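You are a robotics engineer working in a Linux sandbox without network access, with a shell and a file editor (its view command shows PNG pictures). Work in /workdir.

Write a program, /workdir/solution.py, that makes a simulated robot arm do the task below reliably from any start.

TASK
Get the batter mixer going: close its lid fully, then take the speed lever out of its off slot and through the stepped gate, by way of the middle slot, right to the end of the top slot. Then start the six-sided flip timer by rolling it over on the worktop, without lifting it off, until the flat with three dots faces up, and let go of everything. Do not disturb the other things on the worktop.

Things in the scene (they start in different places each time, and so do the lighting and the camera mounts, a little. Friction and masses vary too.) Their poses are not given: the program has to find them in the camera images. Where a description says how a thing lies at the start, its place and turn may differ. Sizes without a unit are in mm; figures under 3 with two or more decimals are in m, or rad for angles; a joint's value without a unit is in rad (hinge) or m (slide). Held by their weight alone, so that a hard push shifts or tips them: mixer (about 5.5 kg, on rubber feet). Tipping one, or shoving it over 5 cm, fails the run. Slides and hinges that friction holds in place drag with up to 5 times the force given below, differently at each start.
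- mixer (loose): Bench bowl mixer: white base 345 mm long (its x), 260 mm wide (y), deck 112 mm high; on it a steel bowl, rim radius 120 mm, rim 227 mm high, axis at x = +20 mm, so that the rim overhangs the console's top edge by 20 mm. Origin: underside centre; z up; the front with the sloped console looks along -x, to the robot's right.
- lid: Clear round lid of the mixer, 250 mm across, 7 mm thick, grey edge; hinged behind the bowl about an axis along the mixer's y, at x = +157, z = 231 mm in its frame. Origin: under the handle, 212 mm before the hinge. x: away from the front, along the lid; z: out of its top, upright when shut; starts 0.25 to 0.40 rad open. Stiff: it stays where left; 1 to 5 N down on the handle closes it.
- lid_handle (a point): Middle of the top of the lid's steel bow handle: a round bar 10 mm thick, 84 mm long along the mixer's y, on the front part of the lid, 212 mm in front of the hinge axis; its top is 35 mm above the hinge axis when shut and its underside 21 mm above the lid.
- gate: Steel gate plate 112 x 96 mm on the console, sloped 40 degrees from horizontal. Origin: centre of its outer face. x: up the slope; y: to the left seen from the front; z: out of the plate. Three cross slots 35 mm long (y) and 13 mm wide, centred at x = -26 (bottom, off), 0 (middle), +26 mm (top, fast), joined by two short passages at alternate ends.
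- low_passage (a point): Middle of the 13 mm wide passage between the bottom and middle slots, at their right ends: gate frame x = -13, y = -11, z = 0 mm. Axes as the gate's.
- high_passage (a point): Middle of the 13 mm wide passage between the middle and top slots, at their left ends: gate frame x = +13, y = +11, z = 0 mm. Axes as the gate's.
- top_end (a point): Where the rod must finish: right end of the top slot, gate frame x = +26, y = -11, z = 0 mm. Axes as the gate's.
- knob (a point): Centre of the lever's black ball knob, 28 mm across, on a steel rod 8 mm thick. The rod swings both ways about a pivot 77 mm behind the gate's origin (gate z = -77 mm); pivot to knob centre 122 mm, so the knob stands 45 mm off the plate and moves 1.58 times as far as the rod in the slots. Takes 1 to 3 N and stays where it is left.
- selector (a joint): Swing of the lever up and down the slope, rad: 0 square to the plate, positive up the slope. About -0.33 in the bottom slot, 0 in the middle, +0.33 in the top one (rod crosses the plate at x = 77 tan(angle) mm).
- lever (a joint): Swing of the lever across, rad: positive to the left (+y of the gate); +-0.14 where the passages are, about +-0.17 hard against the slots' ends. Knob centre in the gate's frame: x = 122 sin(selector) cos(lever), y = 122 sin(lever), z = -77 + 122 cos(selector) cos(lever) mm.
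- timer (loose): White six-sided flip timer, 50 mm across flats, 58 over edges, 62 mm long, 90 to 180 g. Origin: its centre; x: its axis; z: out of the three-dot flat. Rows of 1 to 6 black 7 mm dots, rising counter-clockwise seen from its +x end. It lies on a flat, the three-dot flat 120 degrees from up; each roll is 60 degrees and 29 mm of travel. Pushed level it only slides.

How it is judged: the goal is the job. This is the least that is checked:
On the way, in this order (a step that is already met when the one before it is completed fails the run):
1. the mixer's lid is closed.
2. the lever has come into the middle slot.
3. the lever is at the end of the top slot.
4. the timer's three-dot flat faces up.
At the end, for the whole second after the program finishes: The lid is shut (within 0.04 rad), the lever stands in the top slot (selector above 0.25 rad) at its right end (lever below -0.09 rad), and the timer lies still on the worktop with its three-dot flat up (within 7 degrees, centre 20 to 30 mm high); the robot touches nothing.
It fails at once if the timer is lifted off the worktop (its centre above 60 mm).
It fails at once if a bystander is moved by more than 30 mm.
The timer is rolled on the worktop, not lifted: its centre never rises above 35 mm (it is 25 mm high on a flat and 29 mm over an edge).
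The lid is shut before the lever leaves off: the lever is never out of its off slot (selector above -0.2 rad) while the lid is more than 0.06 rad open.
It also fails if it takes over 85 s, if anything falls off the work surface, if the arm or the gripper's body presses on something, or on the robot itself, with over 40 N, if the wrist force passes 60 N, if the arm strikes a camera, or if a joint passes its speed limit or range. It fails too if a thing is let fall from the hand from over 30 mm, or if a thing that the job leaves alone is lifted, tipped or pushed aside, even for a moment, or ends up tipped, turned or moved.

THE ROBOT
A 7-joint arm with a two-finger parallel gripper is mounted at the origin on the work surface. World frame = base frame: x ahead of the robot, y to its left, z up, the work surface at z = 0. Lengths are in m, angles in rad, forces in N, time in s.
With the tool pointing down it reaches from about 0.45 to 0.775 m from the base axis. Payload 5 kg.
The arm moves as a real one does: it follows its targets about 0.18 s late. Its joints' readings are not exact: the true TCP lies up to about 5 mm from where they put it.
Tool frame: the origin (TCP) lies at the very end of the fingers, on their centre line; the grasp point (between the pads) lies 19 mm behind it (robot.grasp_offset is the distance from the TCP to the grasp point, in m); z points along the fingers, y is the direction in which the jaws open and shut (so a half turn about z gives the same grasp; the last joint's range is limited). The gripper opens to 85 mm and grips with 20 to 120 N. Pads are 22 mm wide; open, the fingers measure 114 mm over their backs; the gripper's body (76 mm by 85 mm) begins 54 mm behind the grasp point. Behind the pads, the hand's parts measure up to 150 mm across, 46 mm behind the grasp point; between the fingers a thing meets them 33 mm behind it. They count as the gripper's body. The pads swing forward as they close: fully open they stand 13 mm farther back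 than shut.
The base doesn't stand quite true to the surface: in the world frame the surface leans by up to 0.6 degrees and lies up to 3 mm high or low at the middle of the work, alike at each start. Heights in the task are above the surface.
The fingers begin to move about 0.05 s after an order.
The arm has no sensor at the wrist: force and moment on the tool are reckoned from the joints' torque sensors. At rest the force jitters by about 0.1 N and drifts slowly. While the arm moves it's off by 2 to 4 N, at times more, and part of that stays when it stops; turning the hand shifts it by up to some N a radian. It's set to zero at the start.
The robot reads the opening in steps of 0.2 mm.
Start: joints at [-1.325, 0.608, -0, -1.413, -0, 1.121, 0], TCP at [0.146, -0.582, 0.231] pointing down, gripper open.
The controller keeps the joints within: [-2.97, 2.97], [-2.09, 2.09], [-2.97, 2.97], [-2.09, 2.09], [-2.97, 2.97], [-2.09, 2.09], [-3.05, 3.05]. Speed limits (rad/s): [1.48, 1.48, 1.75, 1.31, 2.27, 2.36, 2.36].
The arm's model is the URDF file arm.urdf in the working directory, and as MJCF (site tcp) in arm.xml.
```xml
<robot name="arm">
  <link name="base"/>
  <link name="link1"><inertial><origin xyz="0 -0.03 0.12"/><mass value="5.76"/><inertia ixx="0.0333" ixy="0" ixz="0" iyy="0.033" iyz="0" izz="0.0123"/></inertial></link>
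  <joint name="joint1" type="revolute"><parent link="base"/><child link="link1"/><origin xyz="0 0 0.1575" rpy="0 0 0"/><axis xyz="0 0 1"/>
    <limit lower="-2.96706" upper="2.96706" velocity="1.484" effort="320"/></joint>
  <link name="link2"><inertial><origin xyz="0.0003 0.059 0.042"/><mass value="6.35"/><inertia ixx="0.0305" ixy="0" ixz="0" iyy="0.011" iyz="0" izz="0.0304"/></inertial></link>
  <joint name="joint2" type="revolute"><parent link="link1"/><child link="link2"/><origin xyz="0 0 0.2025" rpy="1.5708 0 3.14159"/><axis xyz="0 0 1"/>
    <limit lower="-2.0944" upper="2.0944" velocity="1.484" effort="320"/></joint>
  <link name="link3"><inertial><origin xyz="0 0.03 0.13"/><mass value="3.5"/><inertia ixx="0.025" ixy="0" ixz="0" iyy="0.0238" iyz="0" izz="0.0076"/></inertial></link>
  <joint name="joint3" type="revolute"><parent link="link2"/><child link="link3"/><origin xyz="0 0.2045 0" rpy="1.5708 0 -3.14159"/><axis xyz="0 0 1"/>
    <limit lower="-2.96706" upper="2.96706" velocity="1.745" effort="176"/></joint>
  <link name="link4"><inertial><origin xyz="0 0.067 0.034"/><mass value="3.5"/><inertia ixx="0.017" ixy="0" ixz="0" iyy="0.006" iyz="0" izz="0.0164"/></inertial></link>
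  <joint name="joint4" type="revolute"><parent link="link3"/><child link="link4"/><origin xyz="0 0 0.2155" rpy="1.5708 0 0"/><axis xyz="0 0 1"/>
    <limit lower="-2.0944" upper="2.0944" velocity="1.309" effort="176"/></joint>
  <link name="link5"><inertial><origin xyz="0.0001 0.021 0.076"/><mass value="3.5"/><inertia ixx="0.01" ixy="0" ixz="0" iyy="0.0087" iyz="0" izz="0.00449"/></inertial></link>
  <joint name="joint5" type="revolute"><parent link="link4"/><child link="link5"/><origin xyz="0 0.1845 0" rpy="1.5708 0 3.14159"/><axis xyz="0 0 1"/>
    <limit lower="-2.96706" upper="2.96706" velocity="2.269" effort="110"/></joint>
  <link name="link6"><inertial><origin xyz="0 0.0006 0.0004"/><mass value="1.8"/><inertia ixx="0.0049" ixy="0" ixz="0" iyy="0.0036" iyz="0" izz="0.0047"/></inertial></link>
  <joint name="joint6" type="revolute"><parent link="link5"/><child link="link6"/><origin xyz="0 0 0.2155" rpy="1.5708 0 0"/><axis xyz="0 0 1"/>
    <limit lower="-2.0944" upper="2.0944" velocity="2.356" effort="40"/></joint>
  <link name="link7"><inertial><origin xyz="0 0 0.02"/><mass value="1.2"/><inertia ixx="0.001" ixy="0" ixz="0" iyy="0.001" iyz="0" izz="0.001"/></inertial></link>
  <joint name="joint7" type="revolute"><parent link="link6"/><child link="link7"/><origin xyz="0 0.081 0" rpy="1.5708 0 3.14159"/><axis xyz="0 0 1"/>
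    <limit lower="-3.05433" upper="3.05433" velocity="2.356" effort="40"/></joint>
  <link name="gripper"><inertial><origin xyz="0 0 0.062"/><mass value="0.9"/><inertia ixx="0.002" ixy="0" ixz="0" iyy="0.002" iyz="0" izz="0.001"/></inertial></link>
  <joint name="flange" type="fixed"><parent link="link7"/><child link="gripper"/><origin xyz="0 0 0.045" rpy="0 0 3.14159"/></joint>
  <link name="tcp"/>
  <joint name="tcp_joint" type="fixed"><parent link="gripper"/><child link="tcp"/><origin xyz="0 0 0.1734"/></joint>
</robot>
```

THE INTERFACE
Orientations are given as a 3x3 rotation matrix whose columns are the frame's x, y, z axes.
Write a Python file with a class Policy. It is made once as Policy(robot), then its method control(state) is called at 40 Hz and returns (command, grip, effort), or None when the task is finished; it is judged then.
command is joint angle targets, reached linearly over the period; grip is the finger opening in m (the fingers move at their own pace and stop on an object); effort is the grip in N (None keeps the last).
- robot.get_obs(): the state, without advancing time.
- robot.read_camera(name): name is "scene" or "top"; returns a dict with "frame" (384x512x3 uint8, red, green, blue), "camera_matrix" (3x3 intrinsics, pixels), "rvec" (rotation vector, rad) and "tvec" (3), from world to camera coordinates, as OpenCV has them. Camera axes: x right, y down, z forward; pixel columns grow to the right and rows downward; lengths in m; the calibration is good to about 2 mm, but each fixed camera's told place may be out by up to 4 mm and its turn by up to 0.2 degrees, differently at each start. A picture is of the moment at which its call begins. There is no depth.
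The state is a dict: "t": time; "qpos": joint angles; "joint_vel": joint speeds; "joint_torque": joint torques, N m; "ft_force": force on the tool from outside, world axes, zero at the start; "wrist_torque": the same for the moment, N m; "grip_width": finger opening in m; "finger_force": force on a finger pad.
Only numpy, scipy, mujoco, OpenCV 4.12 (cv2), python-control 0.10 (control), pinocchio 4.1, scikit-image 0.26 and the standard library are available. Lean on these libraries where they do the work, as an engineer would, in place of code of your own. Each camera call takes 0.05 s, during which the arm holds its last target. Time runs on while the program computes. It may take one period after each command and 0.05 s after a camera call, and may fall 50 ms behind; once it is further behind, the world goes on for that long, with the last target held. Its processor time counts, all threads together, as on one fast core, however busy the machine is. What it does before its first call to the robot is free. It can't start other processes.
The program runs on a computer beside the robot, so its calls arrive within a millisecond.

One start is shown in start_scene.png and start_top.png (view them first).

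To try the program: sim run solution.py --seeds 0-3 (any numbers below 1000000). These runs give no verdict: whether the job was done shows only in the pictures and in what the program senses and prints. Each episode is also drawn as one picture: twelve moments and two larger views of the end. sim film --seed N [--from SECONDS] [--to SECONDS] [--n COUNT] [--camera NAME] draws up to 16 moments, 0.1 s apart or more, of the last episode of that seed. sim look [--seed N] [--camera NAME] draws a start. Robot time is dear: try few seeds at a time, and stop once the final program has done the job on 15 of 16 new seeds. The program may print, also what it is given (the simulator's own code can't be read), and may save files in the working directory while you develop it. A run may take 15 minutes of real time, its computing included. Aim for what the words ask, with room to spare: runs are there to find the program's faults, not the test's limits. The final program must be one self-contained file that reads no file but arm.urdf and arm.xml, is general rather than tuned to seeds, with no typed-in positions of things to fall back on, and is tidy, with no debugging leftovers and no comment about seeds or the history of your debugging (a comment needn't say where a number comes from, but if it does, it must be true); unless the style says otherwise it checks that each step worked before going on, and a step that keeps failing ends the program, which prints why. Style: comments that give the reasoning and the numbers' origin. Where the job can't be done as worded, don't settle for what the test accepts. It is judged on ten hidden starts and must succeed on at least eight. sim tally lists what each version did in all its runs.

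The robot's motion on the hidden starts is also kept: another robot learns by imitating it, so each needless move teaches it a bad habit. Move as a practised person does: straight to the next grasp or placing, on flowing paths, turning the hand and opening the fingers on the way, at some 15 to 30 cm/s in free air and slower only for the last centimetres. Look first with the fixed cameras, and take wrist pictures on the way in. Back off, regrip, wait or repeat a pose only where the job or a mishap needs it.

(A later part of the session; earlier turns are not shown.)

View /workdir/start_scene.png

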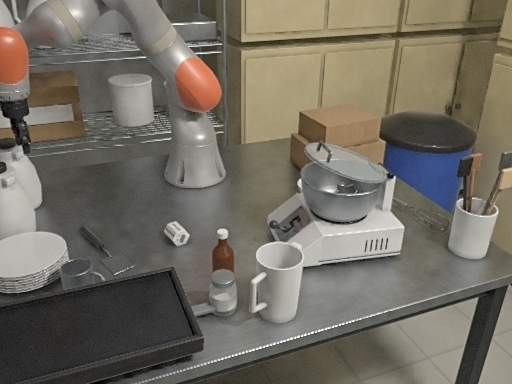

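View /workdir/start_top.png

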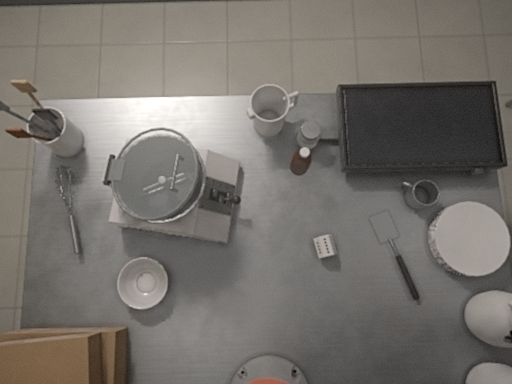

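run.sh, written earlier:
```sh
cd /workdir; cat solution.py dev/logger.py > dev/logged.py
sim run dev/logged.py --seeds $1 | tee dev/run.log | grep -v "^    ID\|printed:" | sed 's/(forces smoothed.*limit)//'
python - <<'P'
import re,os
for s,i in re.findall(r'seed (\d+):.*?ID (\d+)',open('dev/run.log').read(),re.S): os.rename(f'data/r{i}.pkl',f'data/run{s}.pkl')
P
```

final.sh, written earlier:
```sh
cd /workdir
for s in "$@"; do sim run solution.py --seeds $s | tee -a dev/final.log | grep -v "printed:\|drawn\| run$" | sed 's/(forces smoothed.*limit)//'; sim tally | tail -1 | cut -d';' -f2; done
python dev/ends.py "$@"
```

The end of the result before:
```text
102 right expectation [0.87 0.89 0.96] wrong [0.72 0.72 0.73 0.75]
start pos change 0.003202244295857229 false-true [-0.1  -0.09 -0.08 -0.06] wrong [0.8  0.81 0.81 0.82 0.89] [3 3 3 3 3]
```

```bash
cd /workdir && bash dev/run.sh 203 | grep -v "drawn\| run$"; python dev/summ.py 203; sim tally | tail -2 | head -1
cat solution.py > dev/inject.py; cat >> dev/inject.py <<'E'

_B = Policy
class Policy(_B):
    hit=set()
    def cut(s,name,g,n):
        for i in range(10**6):
            if i==n and name not in s.hit:
                s.hit.add(name); raise Mishap('injected')
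            try: next(g)
            except StopIteration as e: return e.value
            yield
    def press_lid(s,m): return (yield from s.cut('lid',super().press_lid(m),25))
    def roll(s,k): return (yield from s.cut('roll',super().roll(k),62))
E
sim run dev/inject.py --seeds 202 | sed 's/(forces smoothed.*limit)//'; sim tally | tail -2 | head -1
```

```text
seed 203: ran (27.52 s, 0.22 s of it while the program computed)
  peaks : {'wrist_N': 22.77, 'joint_speed': 0.76}
    Done: lid shut, lever at the end of the top slot, three dots up.
 203 bias [0.5 0.3 2.8] off [ 1.7 -0.3  0.3] wmin 26.5 Fmax 14 | dz -3.1 press 9..22 drift -1 | dz -2.7 press 9..22 drift -1 | up 3 match 0.88 dyaw -1 slow 0 tilt [(25, 0, 0), (30, 0, 0)] lever 0.35 -0.19 moved 0.2
version 16, dev/logged.py: 1 runs, on seeds 203; peak wrist force 23 N, highest fall 0 mm, largest shift of a thing to be left alone 0 mm
seed 202: ran (31.26 s, 0.51 s of it while the program computed)
  peaks : {'wrist_N': 21.48, 'joint_speed': 0.63}
  printed:
    Lid, try 1: injected.
    Timer, try 1: injected.
    Timer, try 1: 4 dots are up.
    Done: lid shut, lever at the end of the top slot, three dots up.
seed 202 drawn, picture: /workdir/pics/film_167_202.png
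1 run
version 17, dev/inject.py: 1 runs, on seeds 202; peak wrist force 22 N, highest fall 0 mm, largest shift of a thing to be left alone 0 mm
```

```bash
cd /workdir && awk 'length>120' solution.py; md5sum solution.py; rm -f dev/final.log; bash dev/final.sh 300 301 302 303
```

View /workdir/pics/z1.png

```text
75f6261319bf5deeaa146d7e8e1ae8f1  solution.py
seed 300: ran (27.88 s, 0.21 s of it while the program computed)
  peaks : {'wrist_N': 23.38, 'joint_speed': 0.76}
    Done: lid shut, lever at the end of the top slot, three dots up.
 peak wrist force 23 N, highest fall 0 mm, largest shift of a thing to be left alone 0 mm
seed 301: ran (27.96 s, 0.16 s of it while the program computed)
  peaks : {'wrist_N': 23.07, 'joint_speed': 0.51}
    Done: lid shut, lever at the end of the top slot, three dots up.
 peak wrist force 23 N, highest fall 0 mm, largest shift of a thing to be left alone 0 mm
seed 302: ran (28.39 s, 0.37 s of it while the program computed)
  peaks : {'wrist_N': 23.07, 'joint_speed': 0.59}
    Done: lid shut, lever at the end of the top slot, three dots up.
 peak wrist force 23 N, highest fall 0 mm, largest shift of a thing to be left alone 0 mm
seed 303: ran (28.08 s, 0.41 s of it while the program computed)
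  peaks : {'wrist_N': 26.83, 'joint_speed': 0.78}
    Done: lid shut, lever at the end of the top slot, three dots up.
 peak wrist force 27 N, highest fall 0 mm, largest shift of a thing to be left alone 0 mm
```

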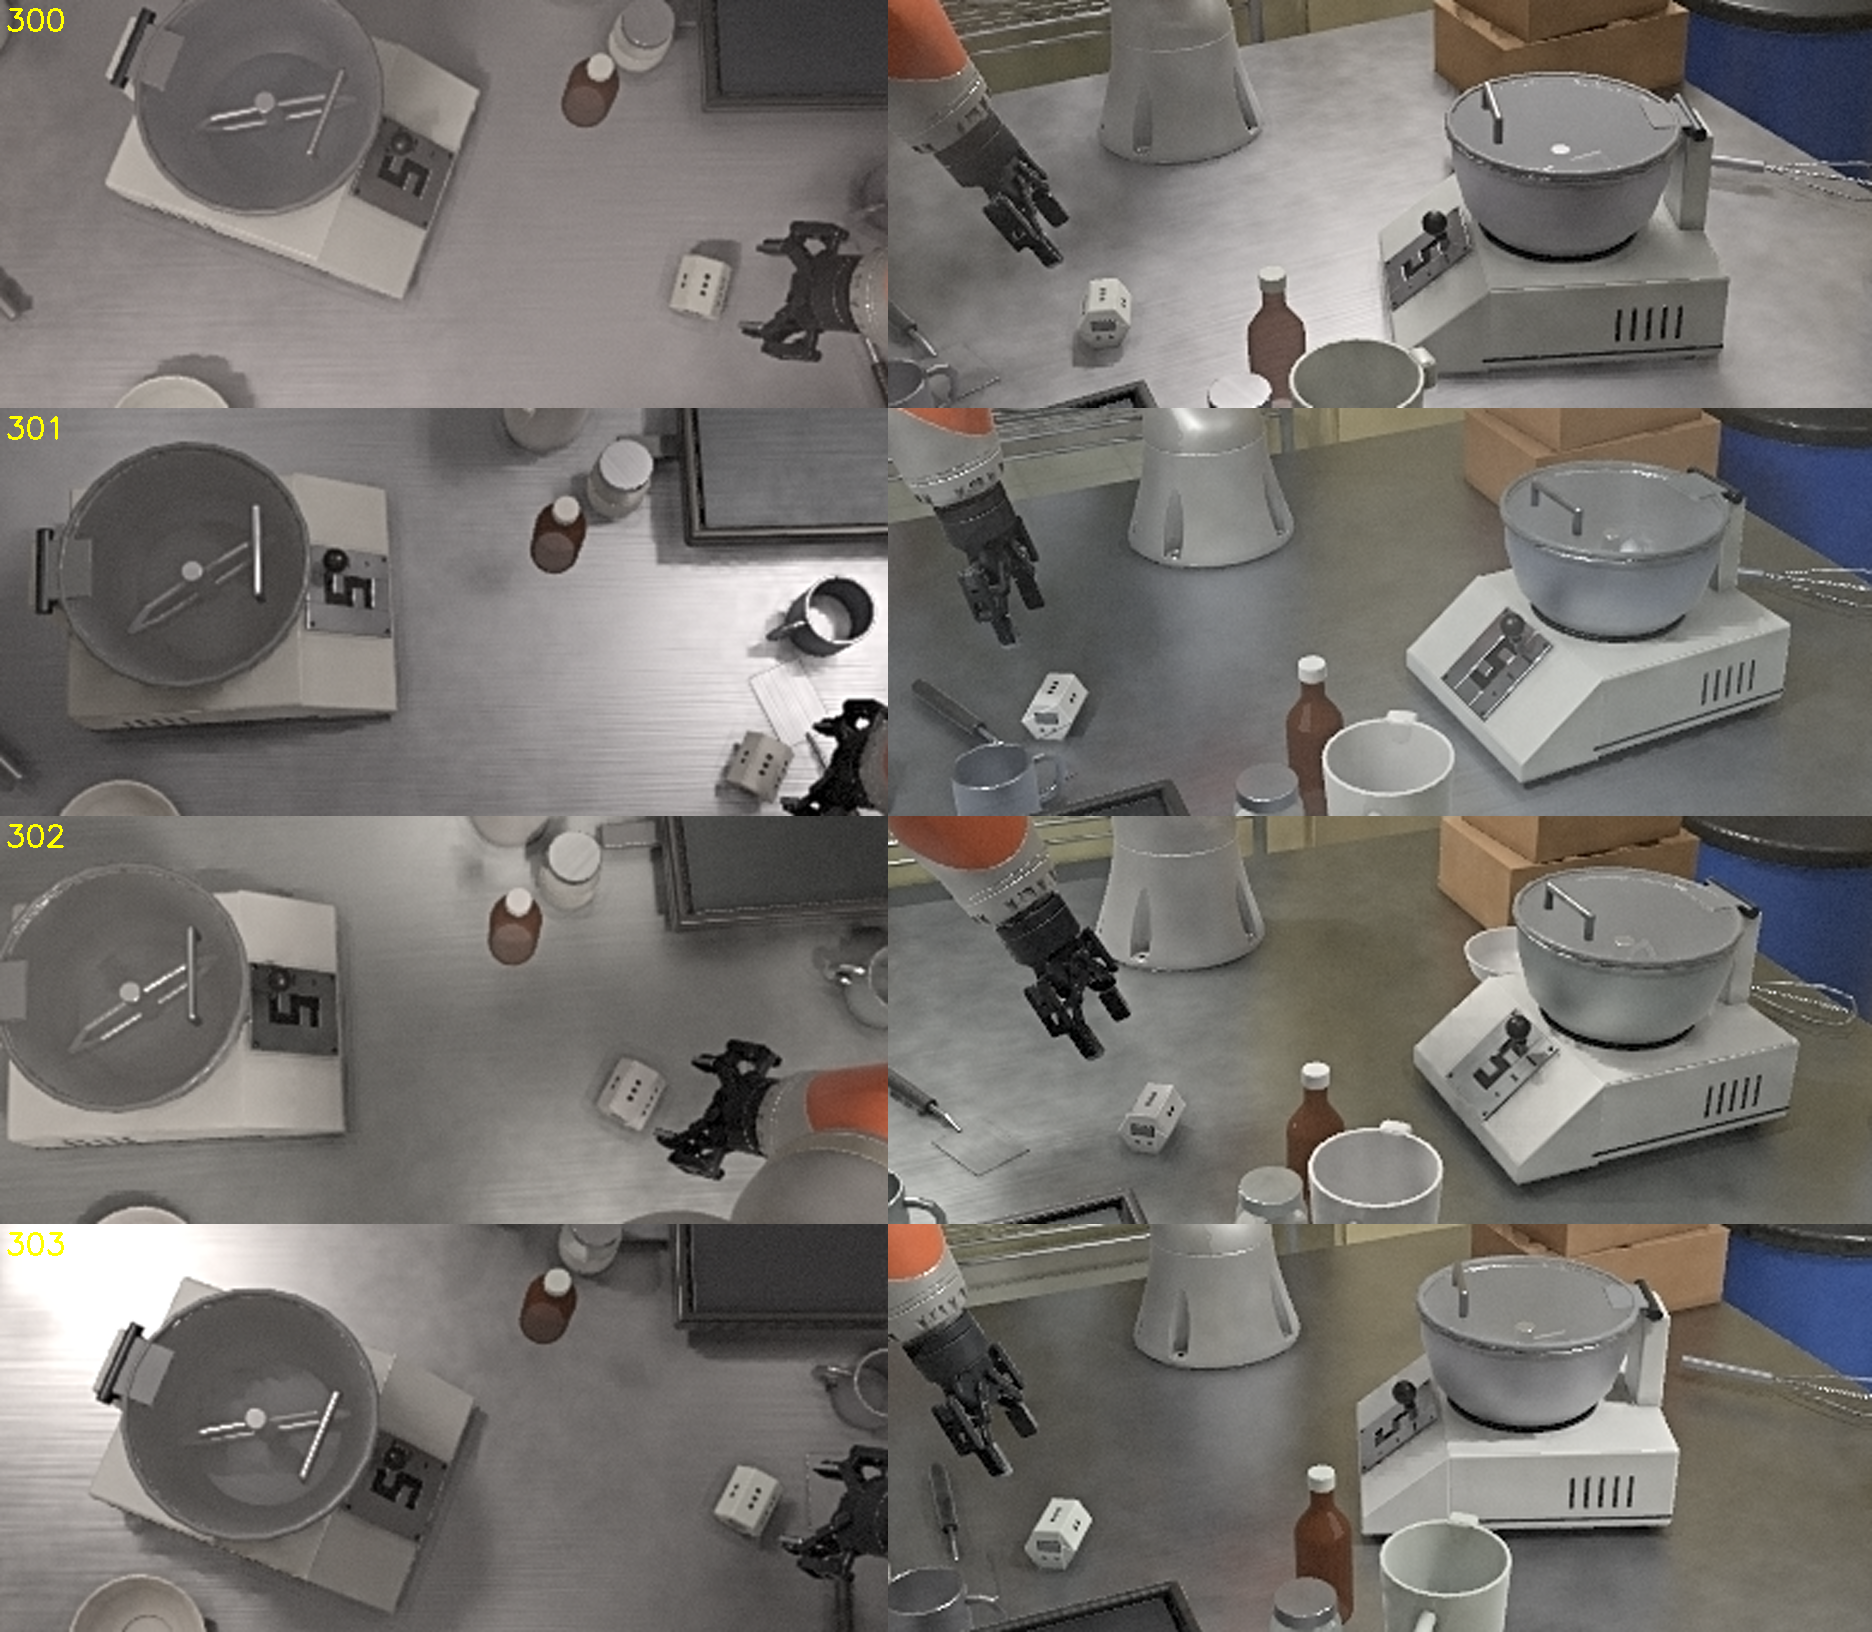

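```bash
cd /workdir && bash dev/final.sh 304 305 306 307
```

View /workdir/pics/z1.png

```text
seed 304: ran (28.52 s, 0.12 s of it while the program computed)
  peaks : {'wrist_N': 24.47, 'joint_speed': 0.62}
    Done: lid shut, lever at the end of the top slot, three dots up.
 peak wrist force 27 N, highest fall 0 mm, largest shift of a thing to be left alone 0 mm
seed 305: ran (28.21 s, 0.08 s of it while the program computed)
  peaks : {'wrist_N': 24.9, 'joint_speed': 0.74}
    Done: lid shut, lever at the end of the top slot, three dots up.
 peak wrist force 27 N, highest fall 0 mm, largest shift of a thing to be left alone 0 mm
seed 306: ran (28.02 s, 0.12 s of it while the program computed)
  peaks : {'wrist_N': 20.86, 'joint_speed': 0.56}
    Done: lid shut, lever at the end of the top slot, three dots up.
 peak wrist force 27 N, highest fall 0 mm, largest shift of a thing to be left alone 0 mm
seed 307: ran (28.63 s, 0.23 s of it while the program computed)
  peaks : {'wrist_N': 24.61, 'joint_speed': 0.63}
    Done: lid shut, lever at the end of the top slot, three dots up.
 peak wrist force 27 N, highest fall 0 mm, largest shift of a thing to be left alone 0 mm
```

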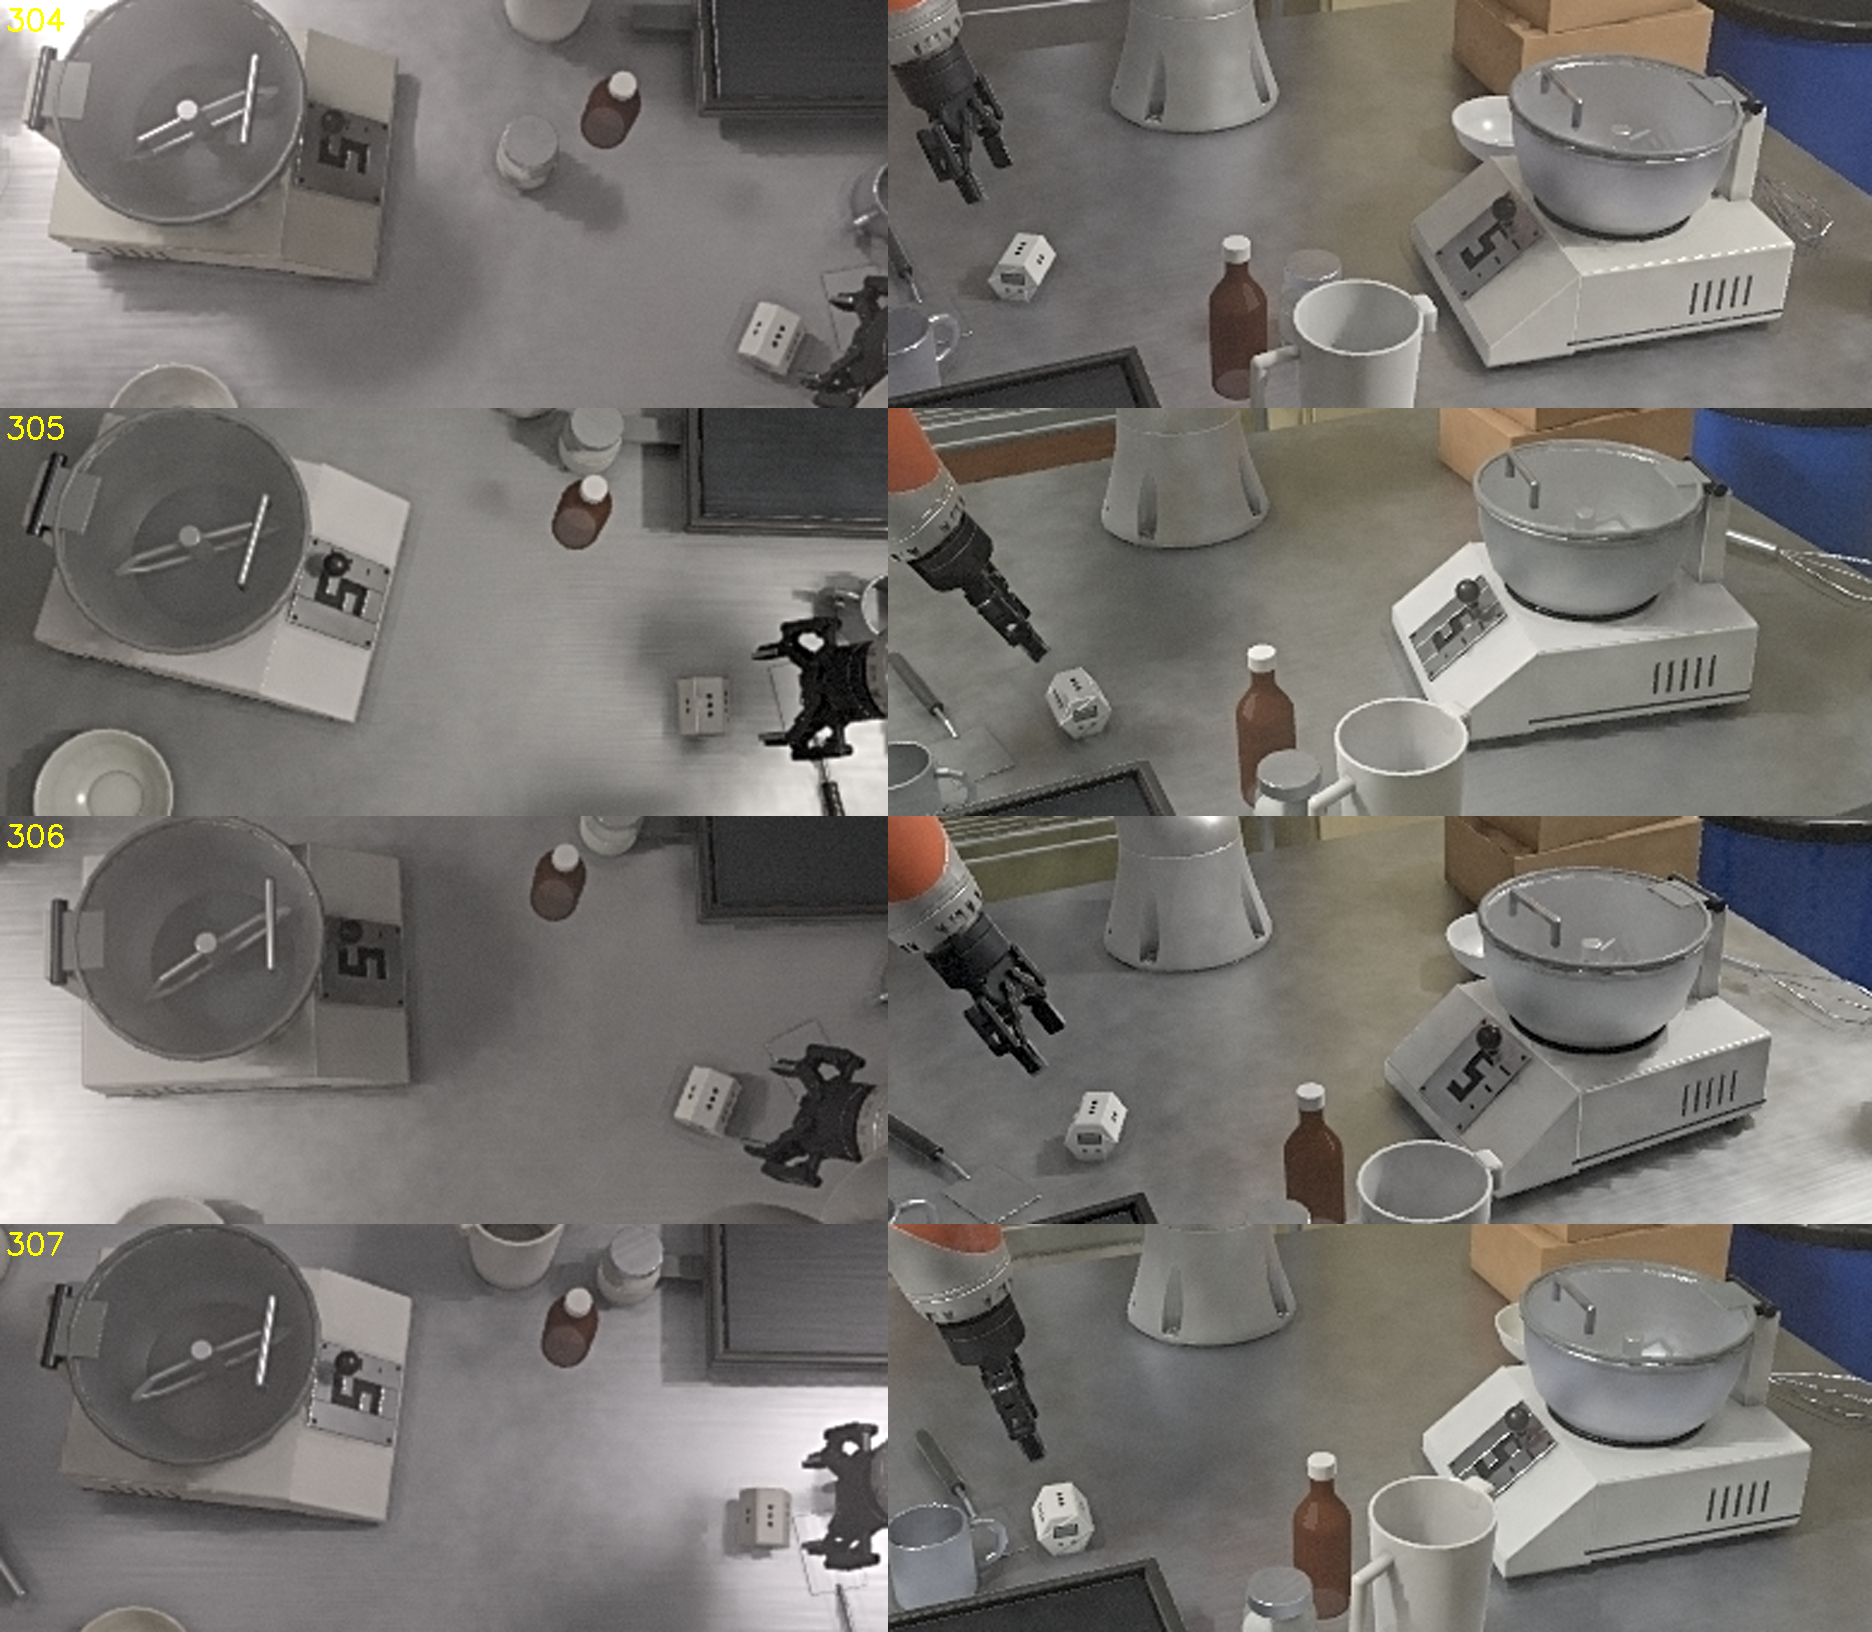

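```bash
cd /workdir && bash dev/final.sh 308 309 310 311
```

View /workdir/pics/z1.png

```text
seed 308: ran (28.14 s, 0.34 s of it while the program computed)
  peaks : {'wrist_N': 23.91, 'joint_speed': 0.75}
    Done: lid shut, lever at the end of the top slot, three dots up.
 peak wrist force 27 N, highest fall 0 mm, largest shift of a thing to be left alone 0 mm
seed 309: ran (27.02 s, 0.14 s of it while the program computed)
  peaks : {'wrist_N': 20.73, 'joint_speed': 0.64}
    Done: lid shut, lever at the end of the top slot, three dots up.
 peak wrist force 27 N, highest fall 0 mm, largest shift of a thing to be left alone 0 mm
seed 310: ran (27.94 s, 0.22 s of it while the program computed)
  peaks : {'wrist_N': 19.71, 'joint_speed': 0.63}
    Done: lid shut, lever at the end of the top slot, three dots up.
 peak wrist force 27 N, highest fall 0 mm, largest shift of a thing to be left alone 0 mm
seed 311: ran (27.6 s, 0.15 s of it while the program computed)
  peaks : {'wrist_N': 25.07, 'joint_speed': 0.72}
    Done: lid shut, lever at the end of the top slot, three dots up.
 peak wrist force 27 N, highest fall 0 mm, largest shift of a thing to be left alone 0 mm
```

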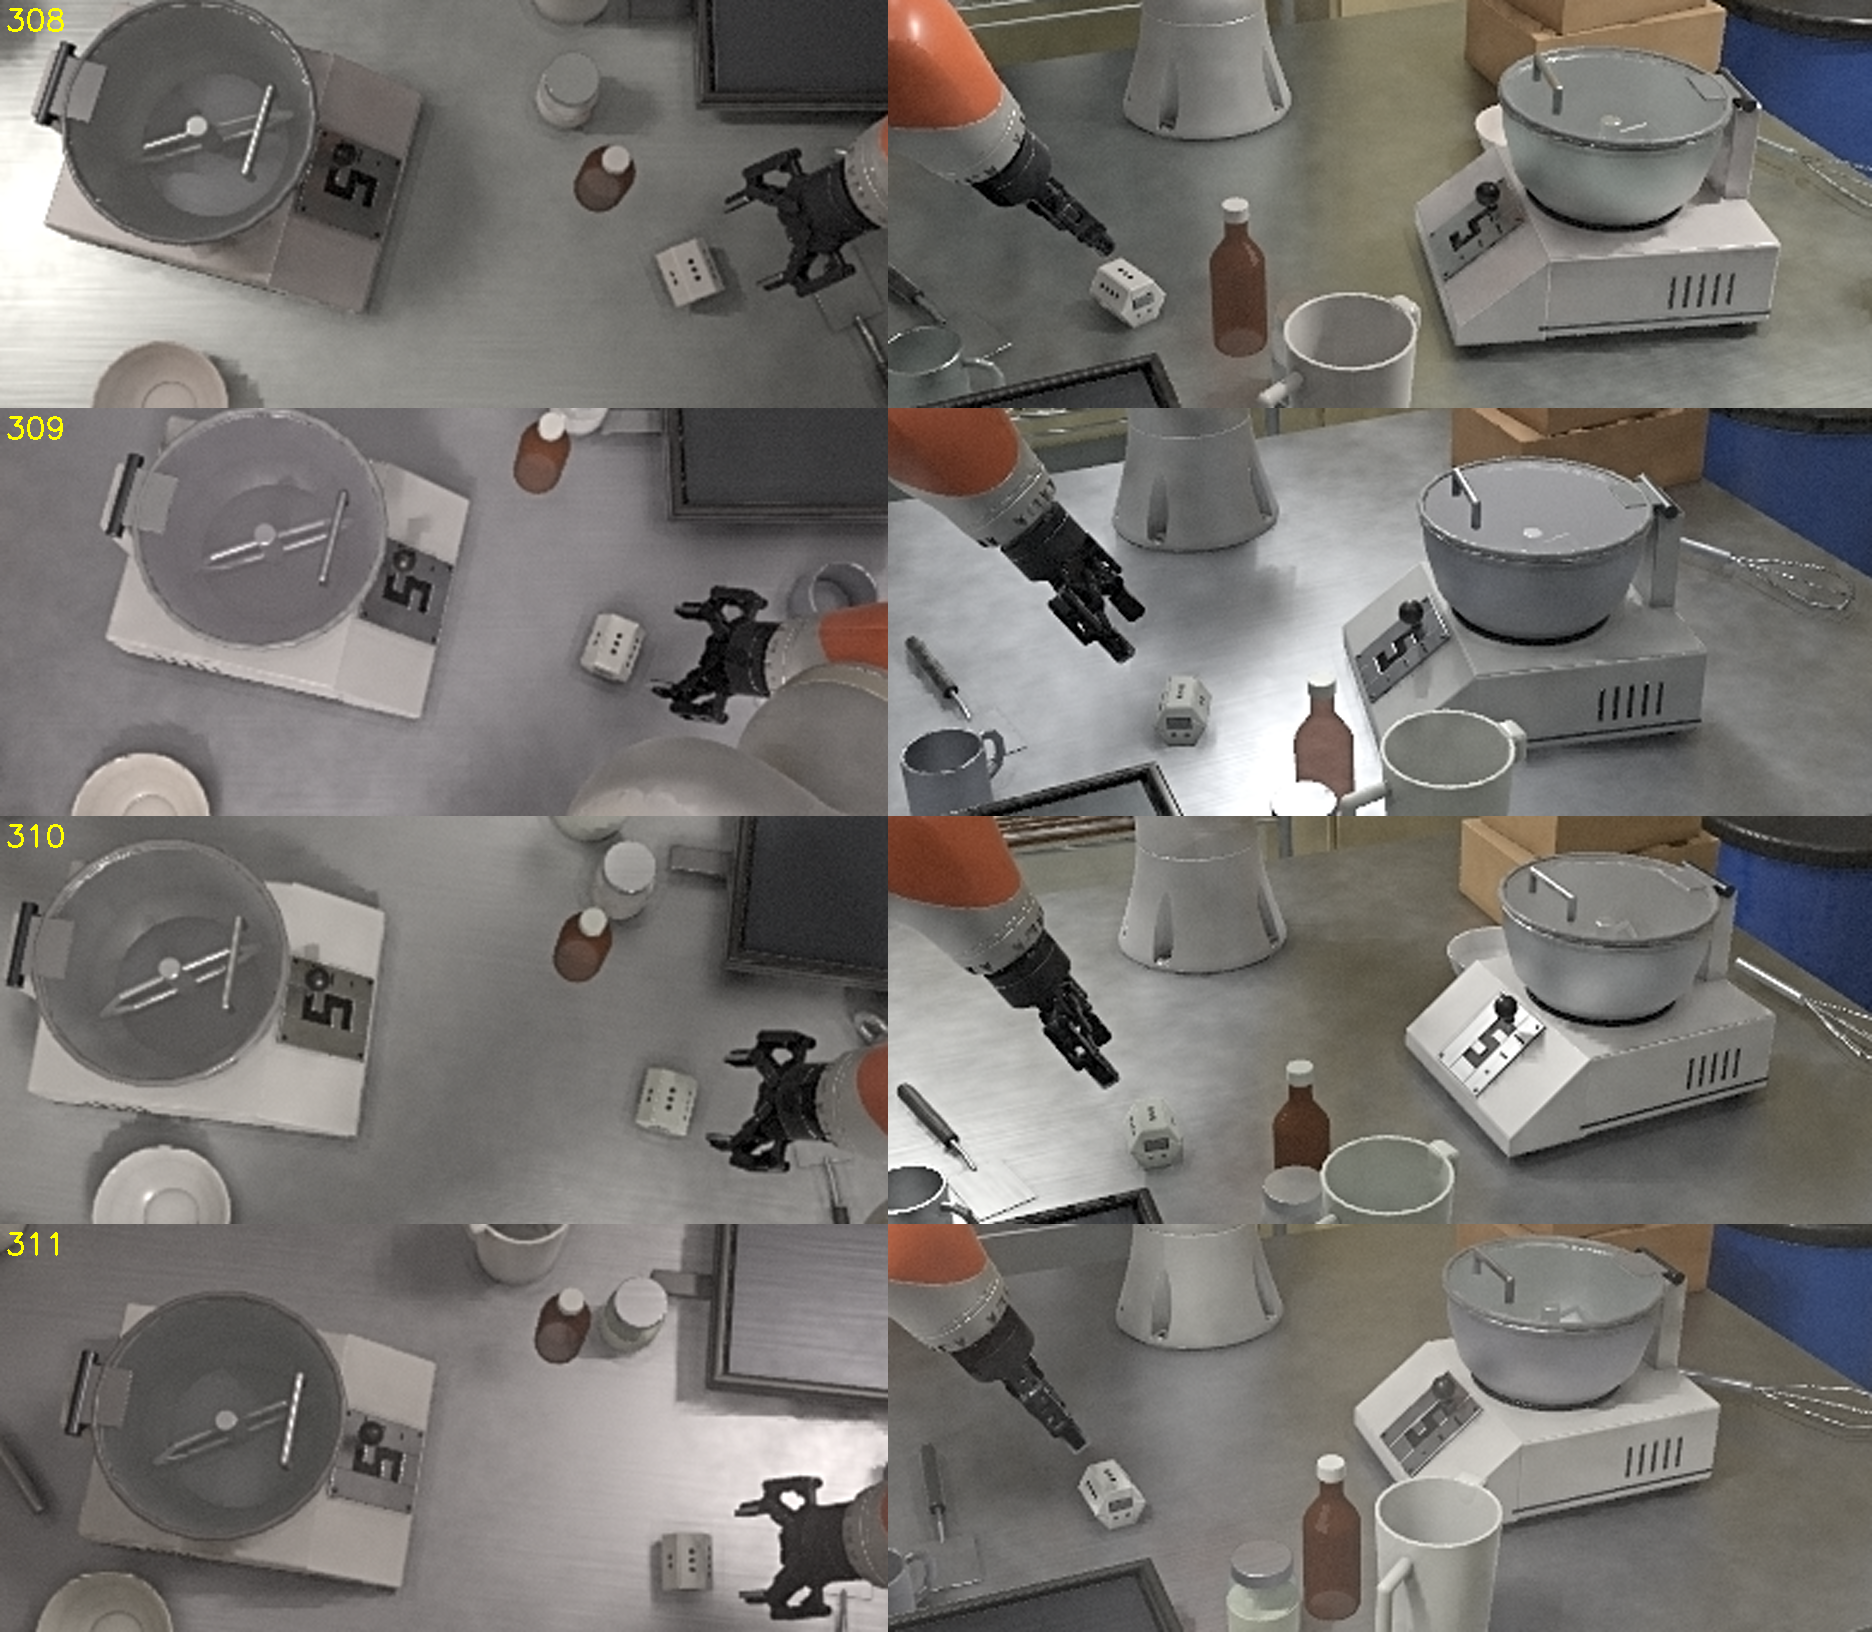

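```bash
cd /workdir && bash dev/final.sh 312 313 314 315; md5sum solution.py; sim tally | tail -9
```

View /workdir/pics/z1.png

```text
seed 312: ran (28.89 s, 0.37 s of it while the program computed)
  peaks : {'wrist_N': 20.7, 'joint_speed': 0.57}
    Stopped: the timer is not to be seen.
 peak wrist force 27 N, highest fall 0 mm, largest shift of a thing to be left alone 0 mm
seed 313: ran (28.57 s, 0.35 s of it while the program computed)
  peaks : {'wrist_N': 24.08, 'joint_speed': 0.73}
    Done: lid shut, lever at the end of the top slot, three dots up.
 peak wrist force 27 N, highest fall 0 mm, largest shift of a thing to be left alone 0 mm
seed 314: ran (28.23 s, 0.18 s of it while the program computed)
  peaks : {'wrist_N': 22.82, 'joint_speed': 0.66}
    Done: lid shut, lever at the end of the top slot, three dots up.
 peak wrist force 27 N, highest fall 0 mm, largest shift of a thing to be left alone 0 mm
seed 315: ran (28.22 s, 0.37 s of it while the program computed)
  peaks : {'wrist_N': 23.73, 'joint_speed': 0.69}
    Done: lid shut, lever at the end of the top slot, three dots up.
 peak wrist force 27 N, highest fall 0 mm, largest shift of a thing to be left alone 0 mm
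75f6261319bf5deeaa146d7e8e1ae8f1  solution.py
version 10, dev/logged.py: 6 runs, on seeds 25,29,31,33,50,52; peak wrist force 47 N, highest fall 0 mm, largest shift of a thing to be left alone 14 mm
version 11, dev/logged.py: 4 runs, on seeds 25,33,50,60; peak wrist force 52 N, highest fall 0 mm, largest shift of a thing to be left alone 0 mm
version 12, dev/logged.py: 3 runs, on seeds 25,51,60; peak wrist force 25 N, highest fall 0 mm, largest shift of a thing to be left alone 0 mm
version 13, solution.py: 12 runs, on seeds 100-111; peak wrist force 26 N, highest fall 0 mm, largest shift of a thing to be left alone 7 mm
version 14, dev/logged.py: 4 runs, on seeds 33,111,122,140; peak wrist force 24 N, highest fall 0 mm, largest shift of a thing to be left alone 4 mm
version 15, solution.py: 4 runs, on seeds 200-203; peak wrist force 70 N, highest fall 0 mm, largest shift of a thing to be left alone 0 mm
version 16, dev/logged.py: 1 runs, on seeds 203; peak wrist force 23 N, highest fall 0 mm, largest shift of a thing to be left alone 0 mm
version 17, dev/inject.py: 1 runs, on seeds 202; peak wrist force 22 N, highest fall 0 mm, largest shift of a thing to be left alone 0 mm
version 18, solution.py as it stands: 16 runs, on seeds 300-315; peak wrist force 27 N, highest fall 0 mm, largest shift of a thing to be left alone 0 mm
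```

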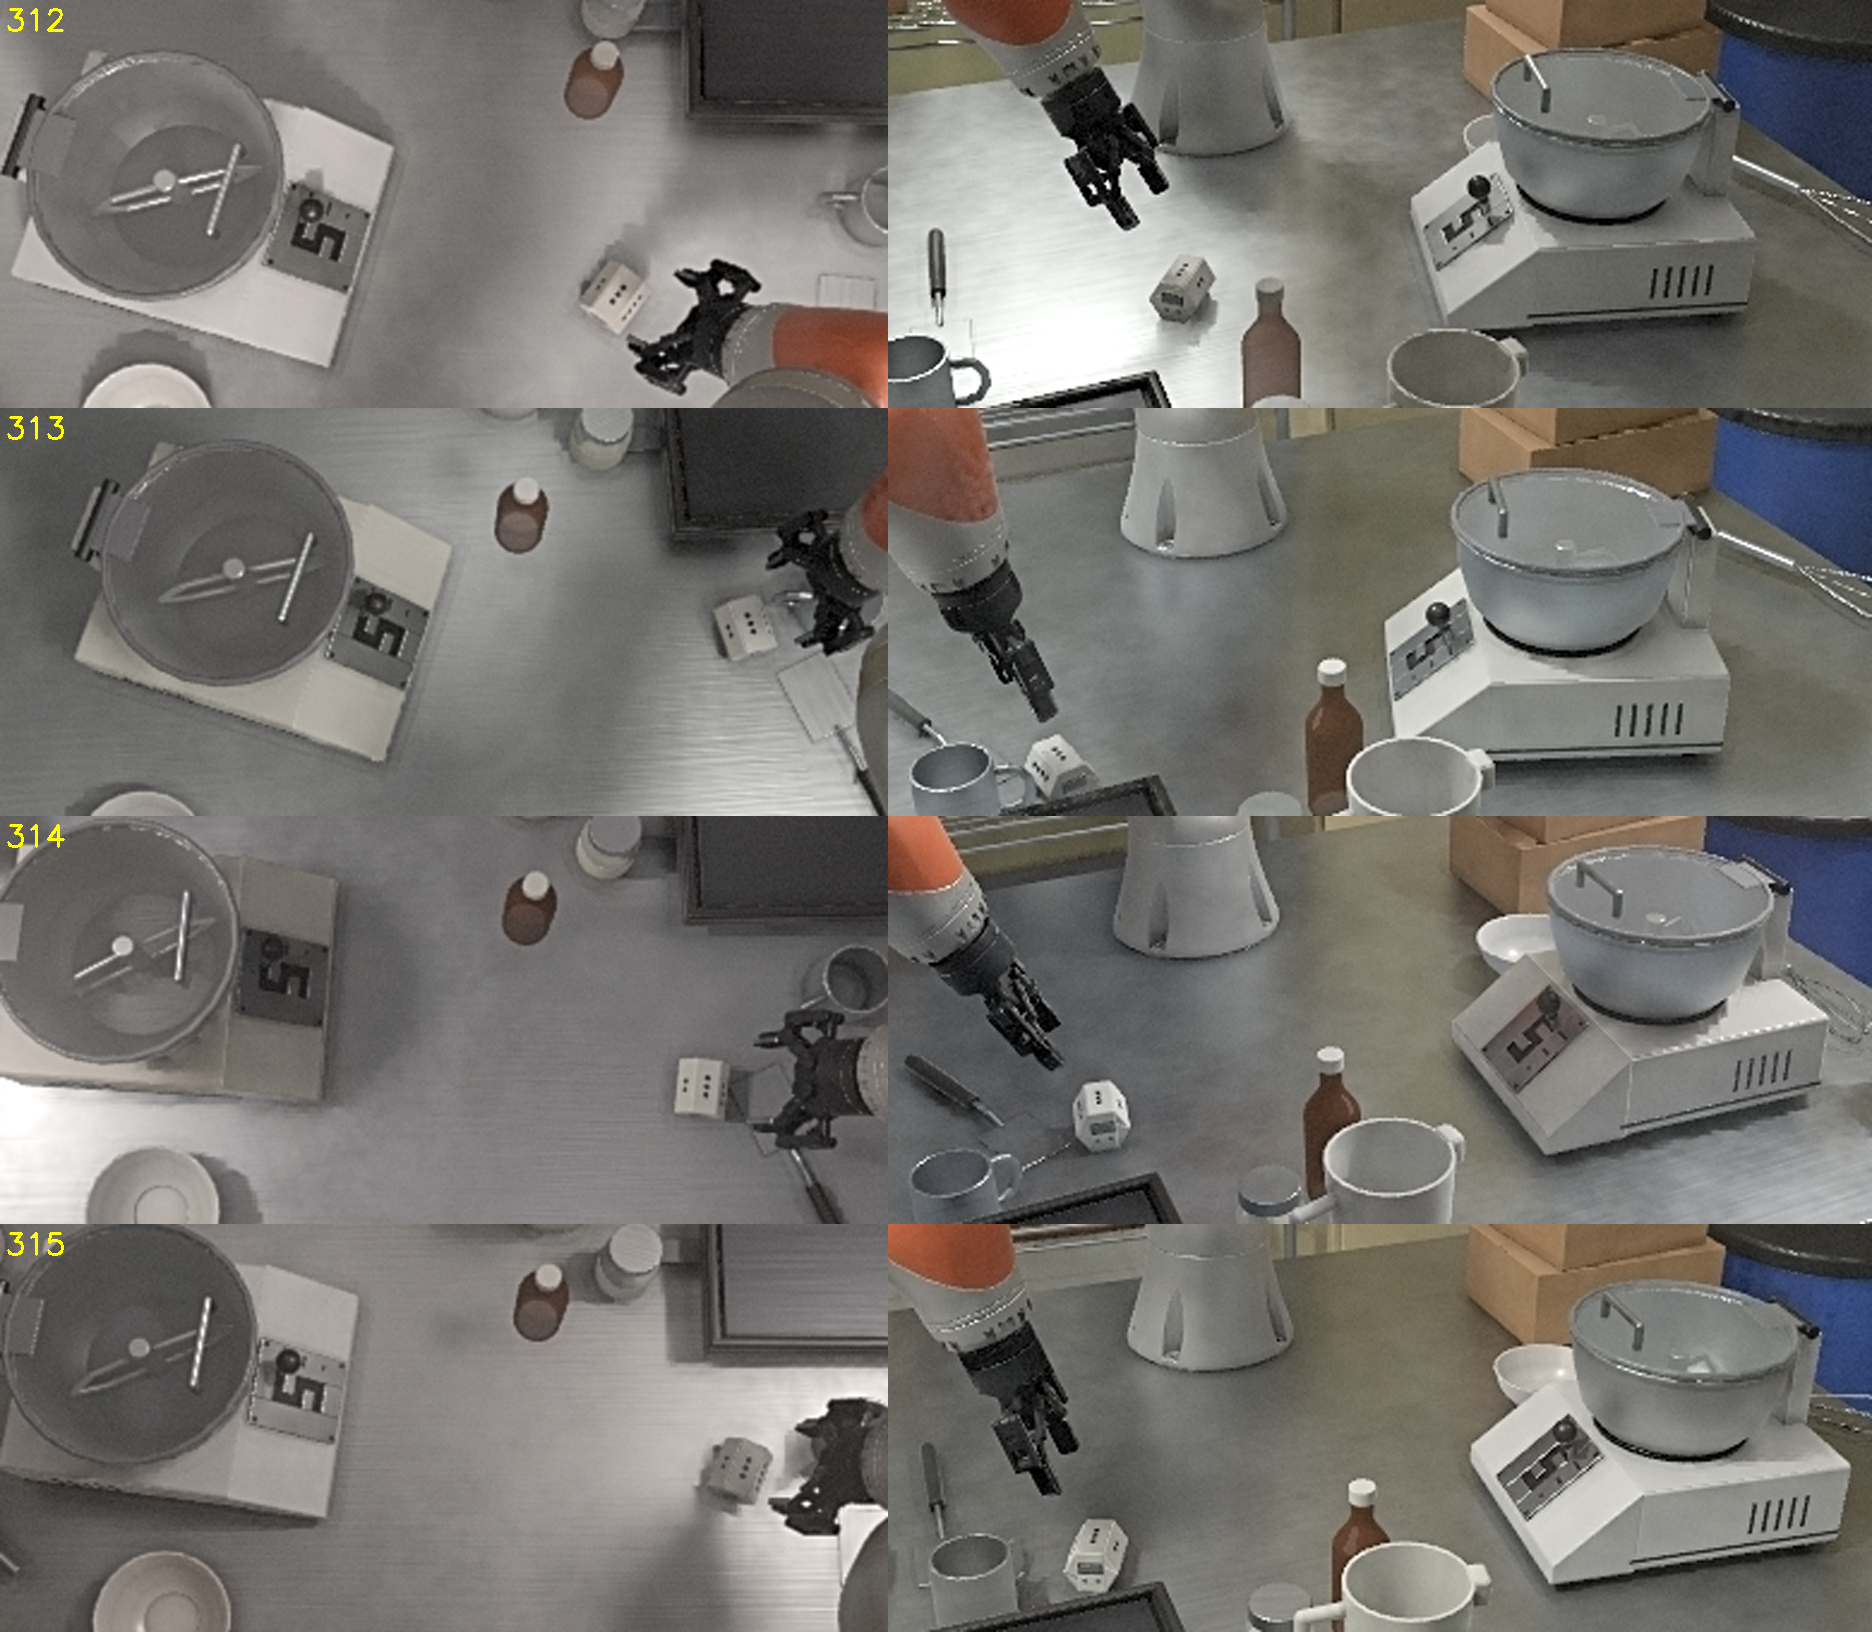

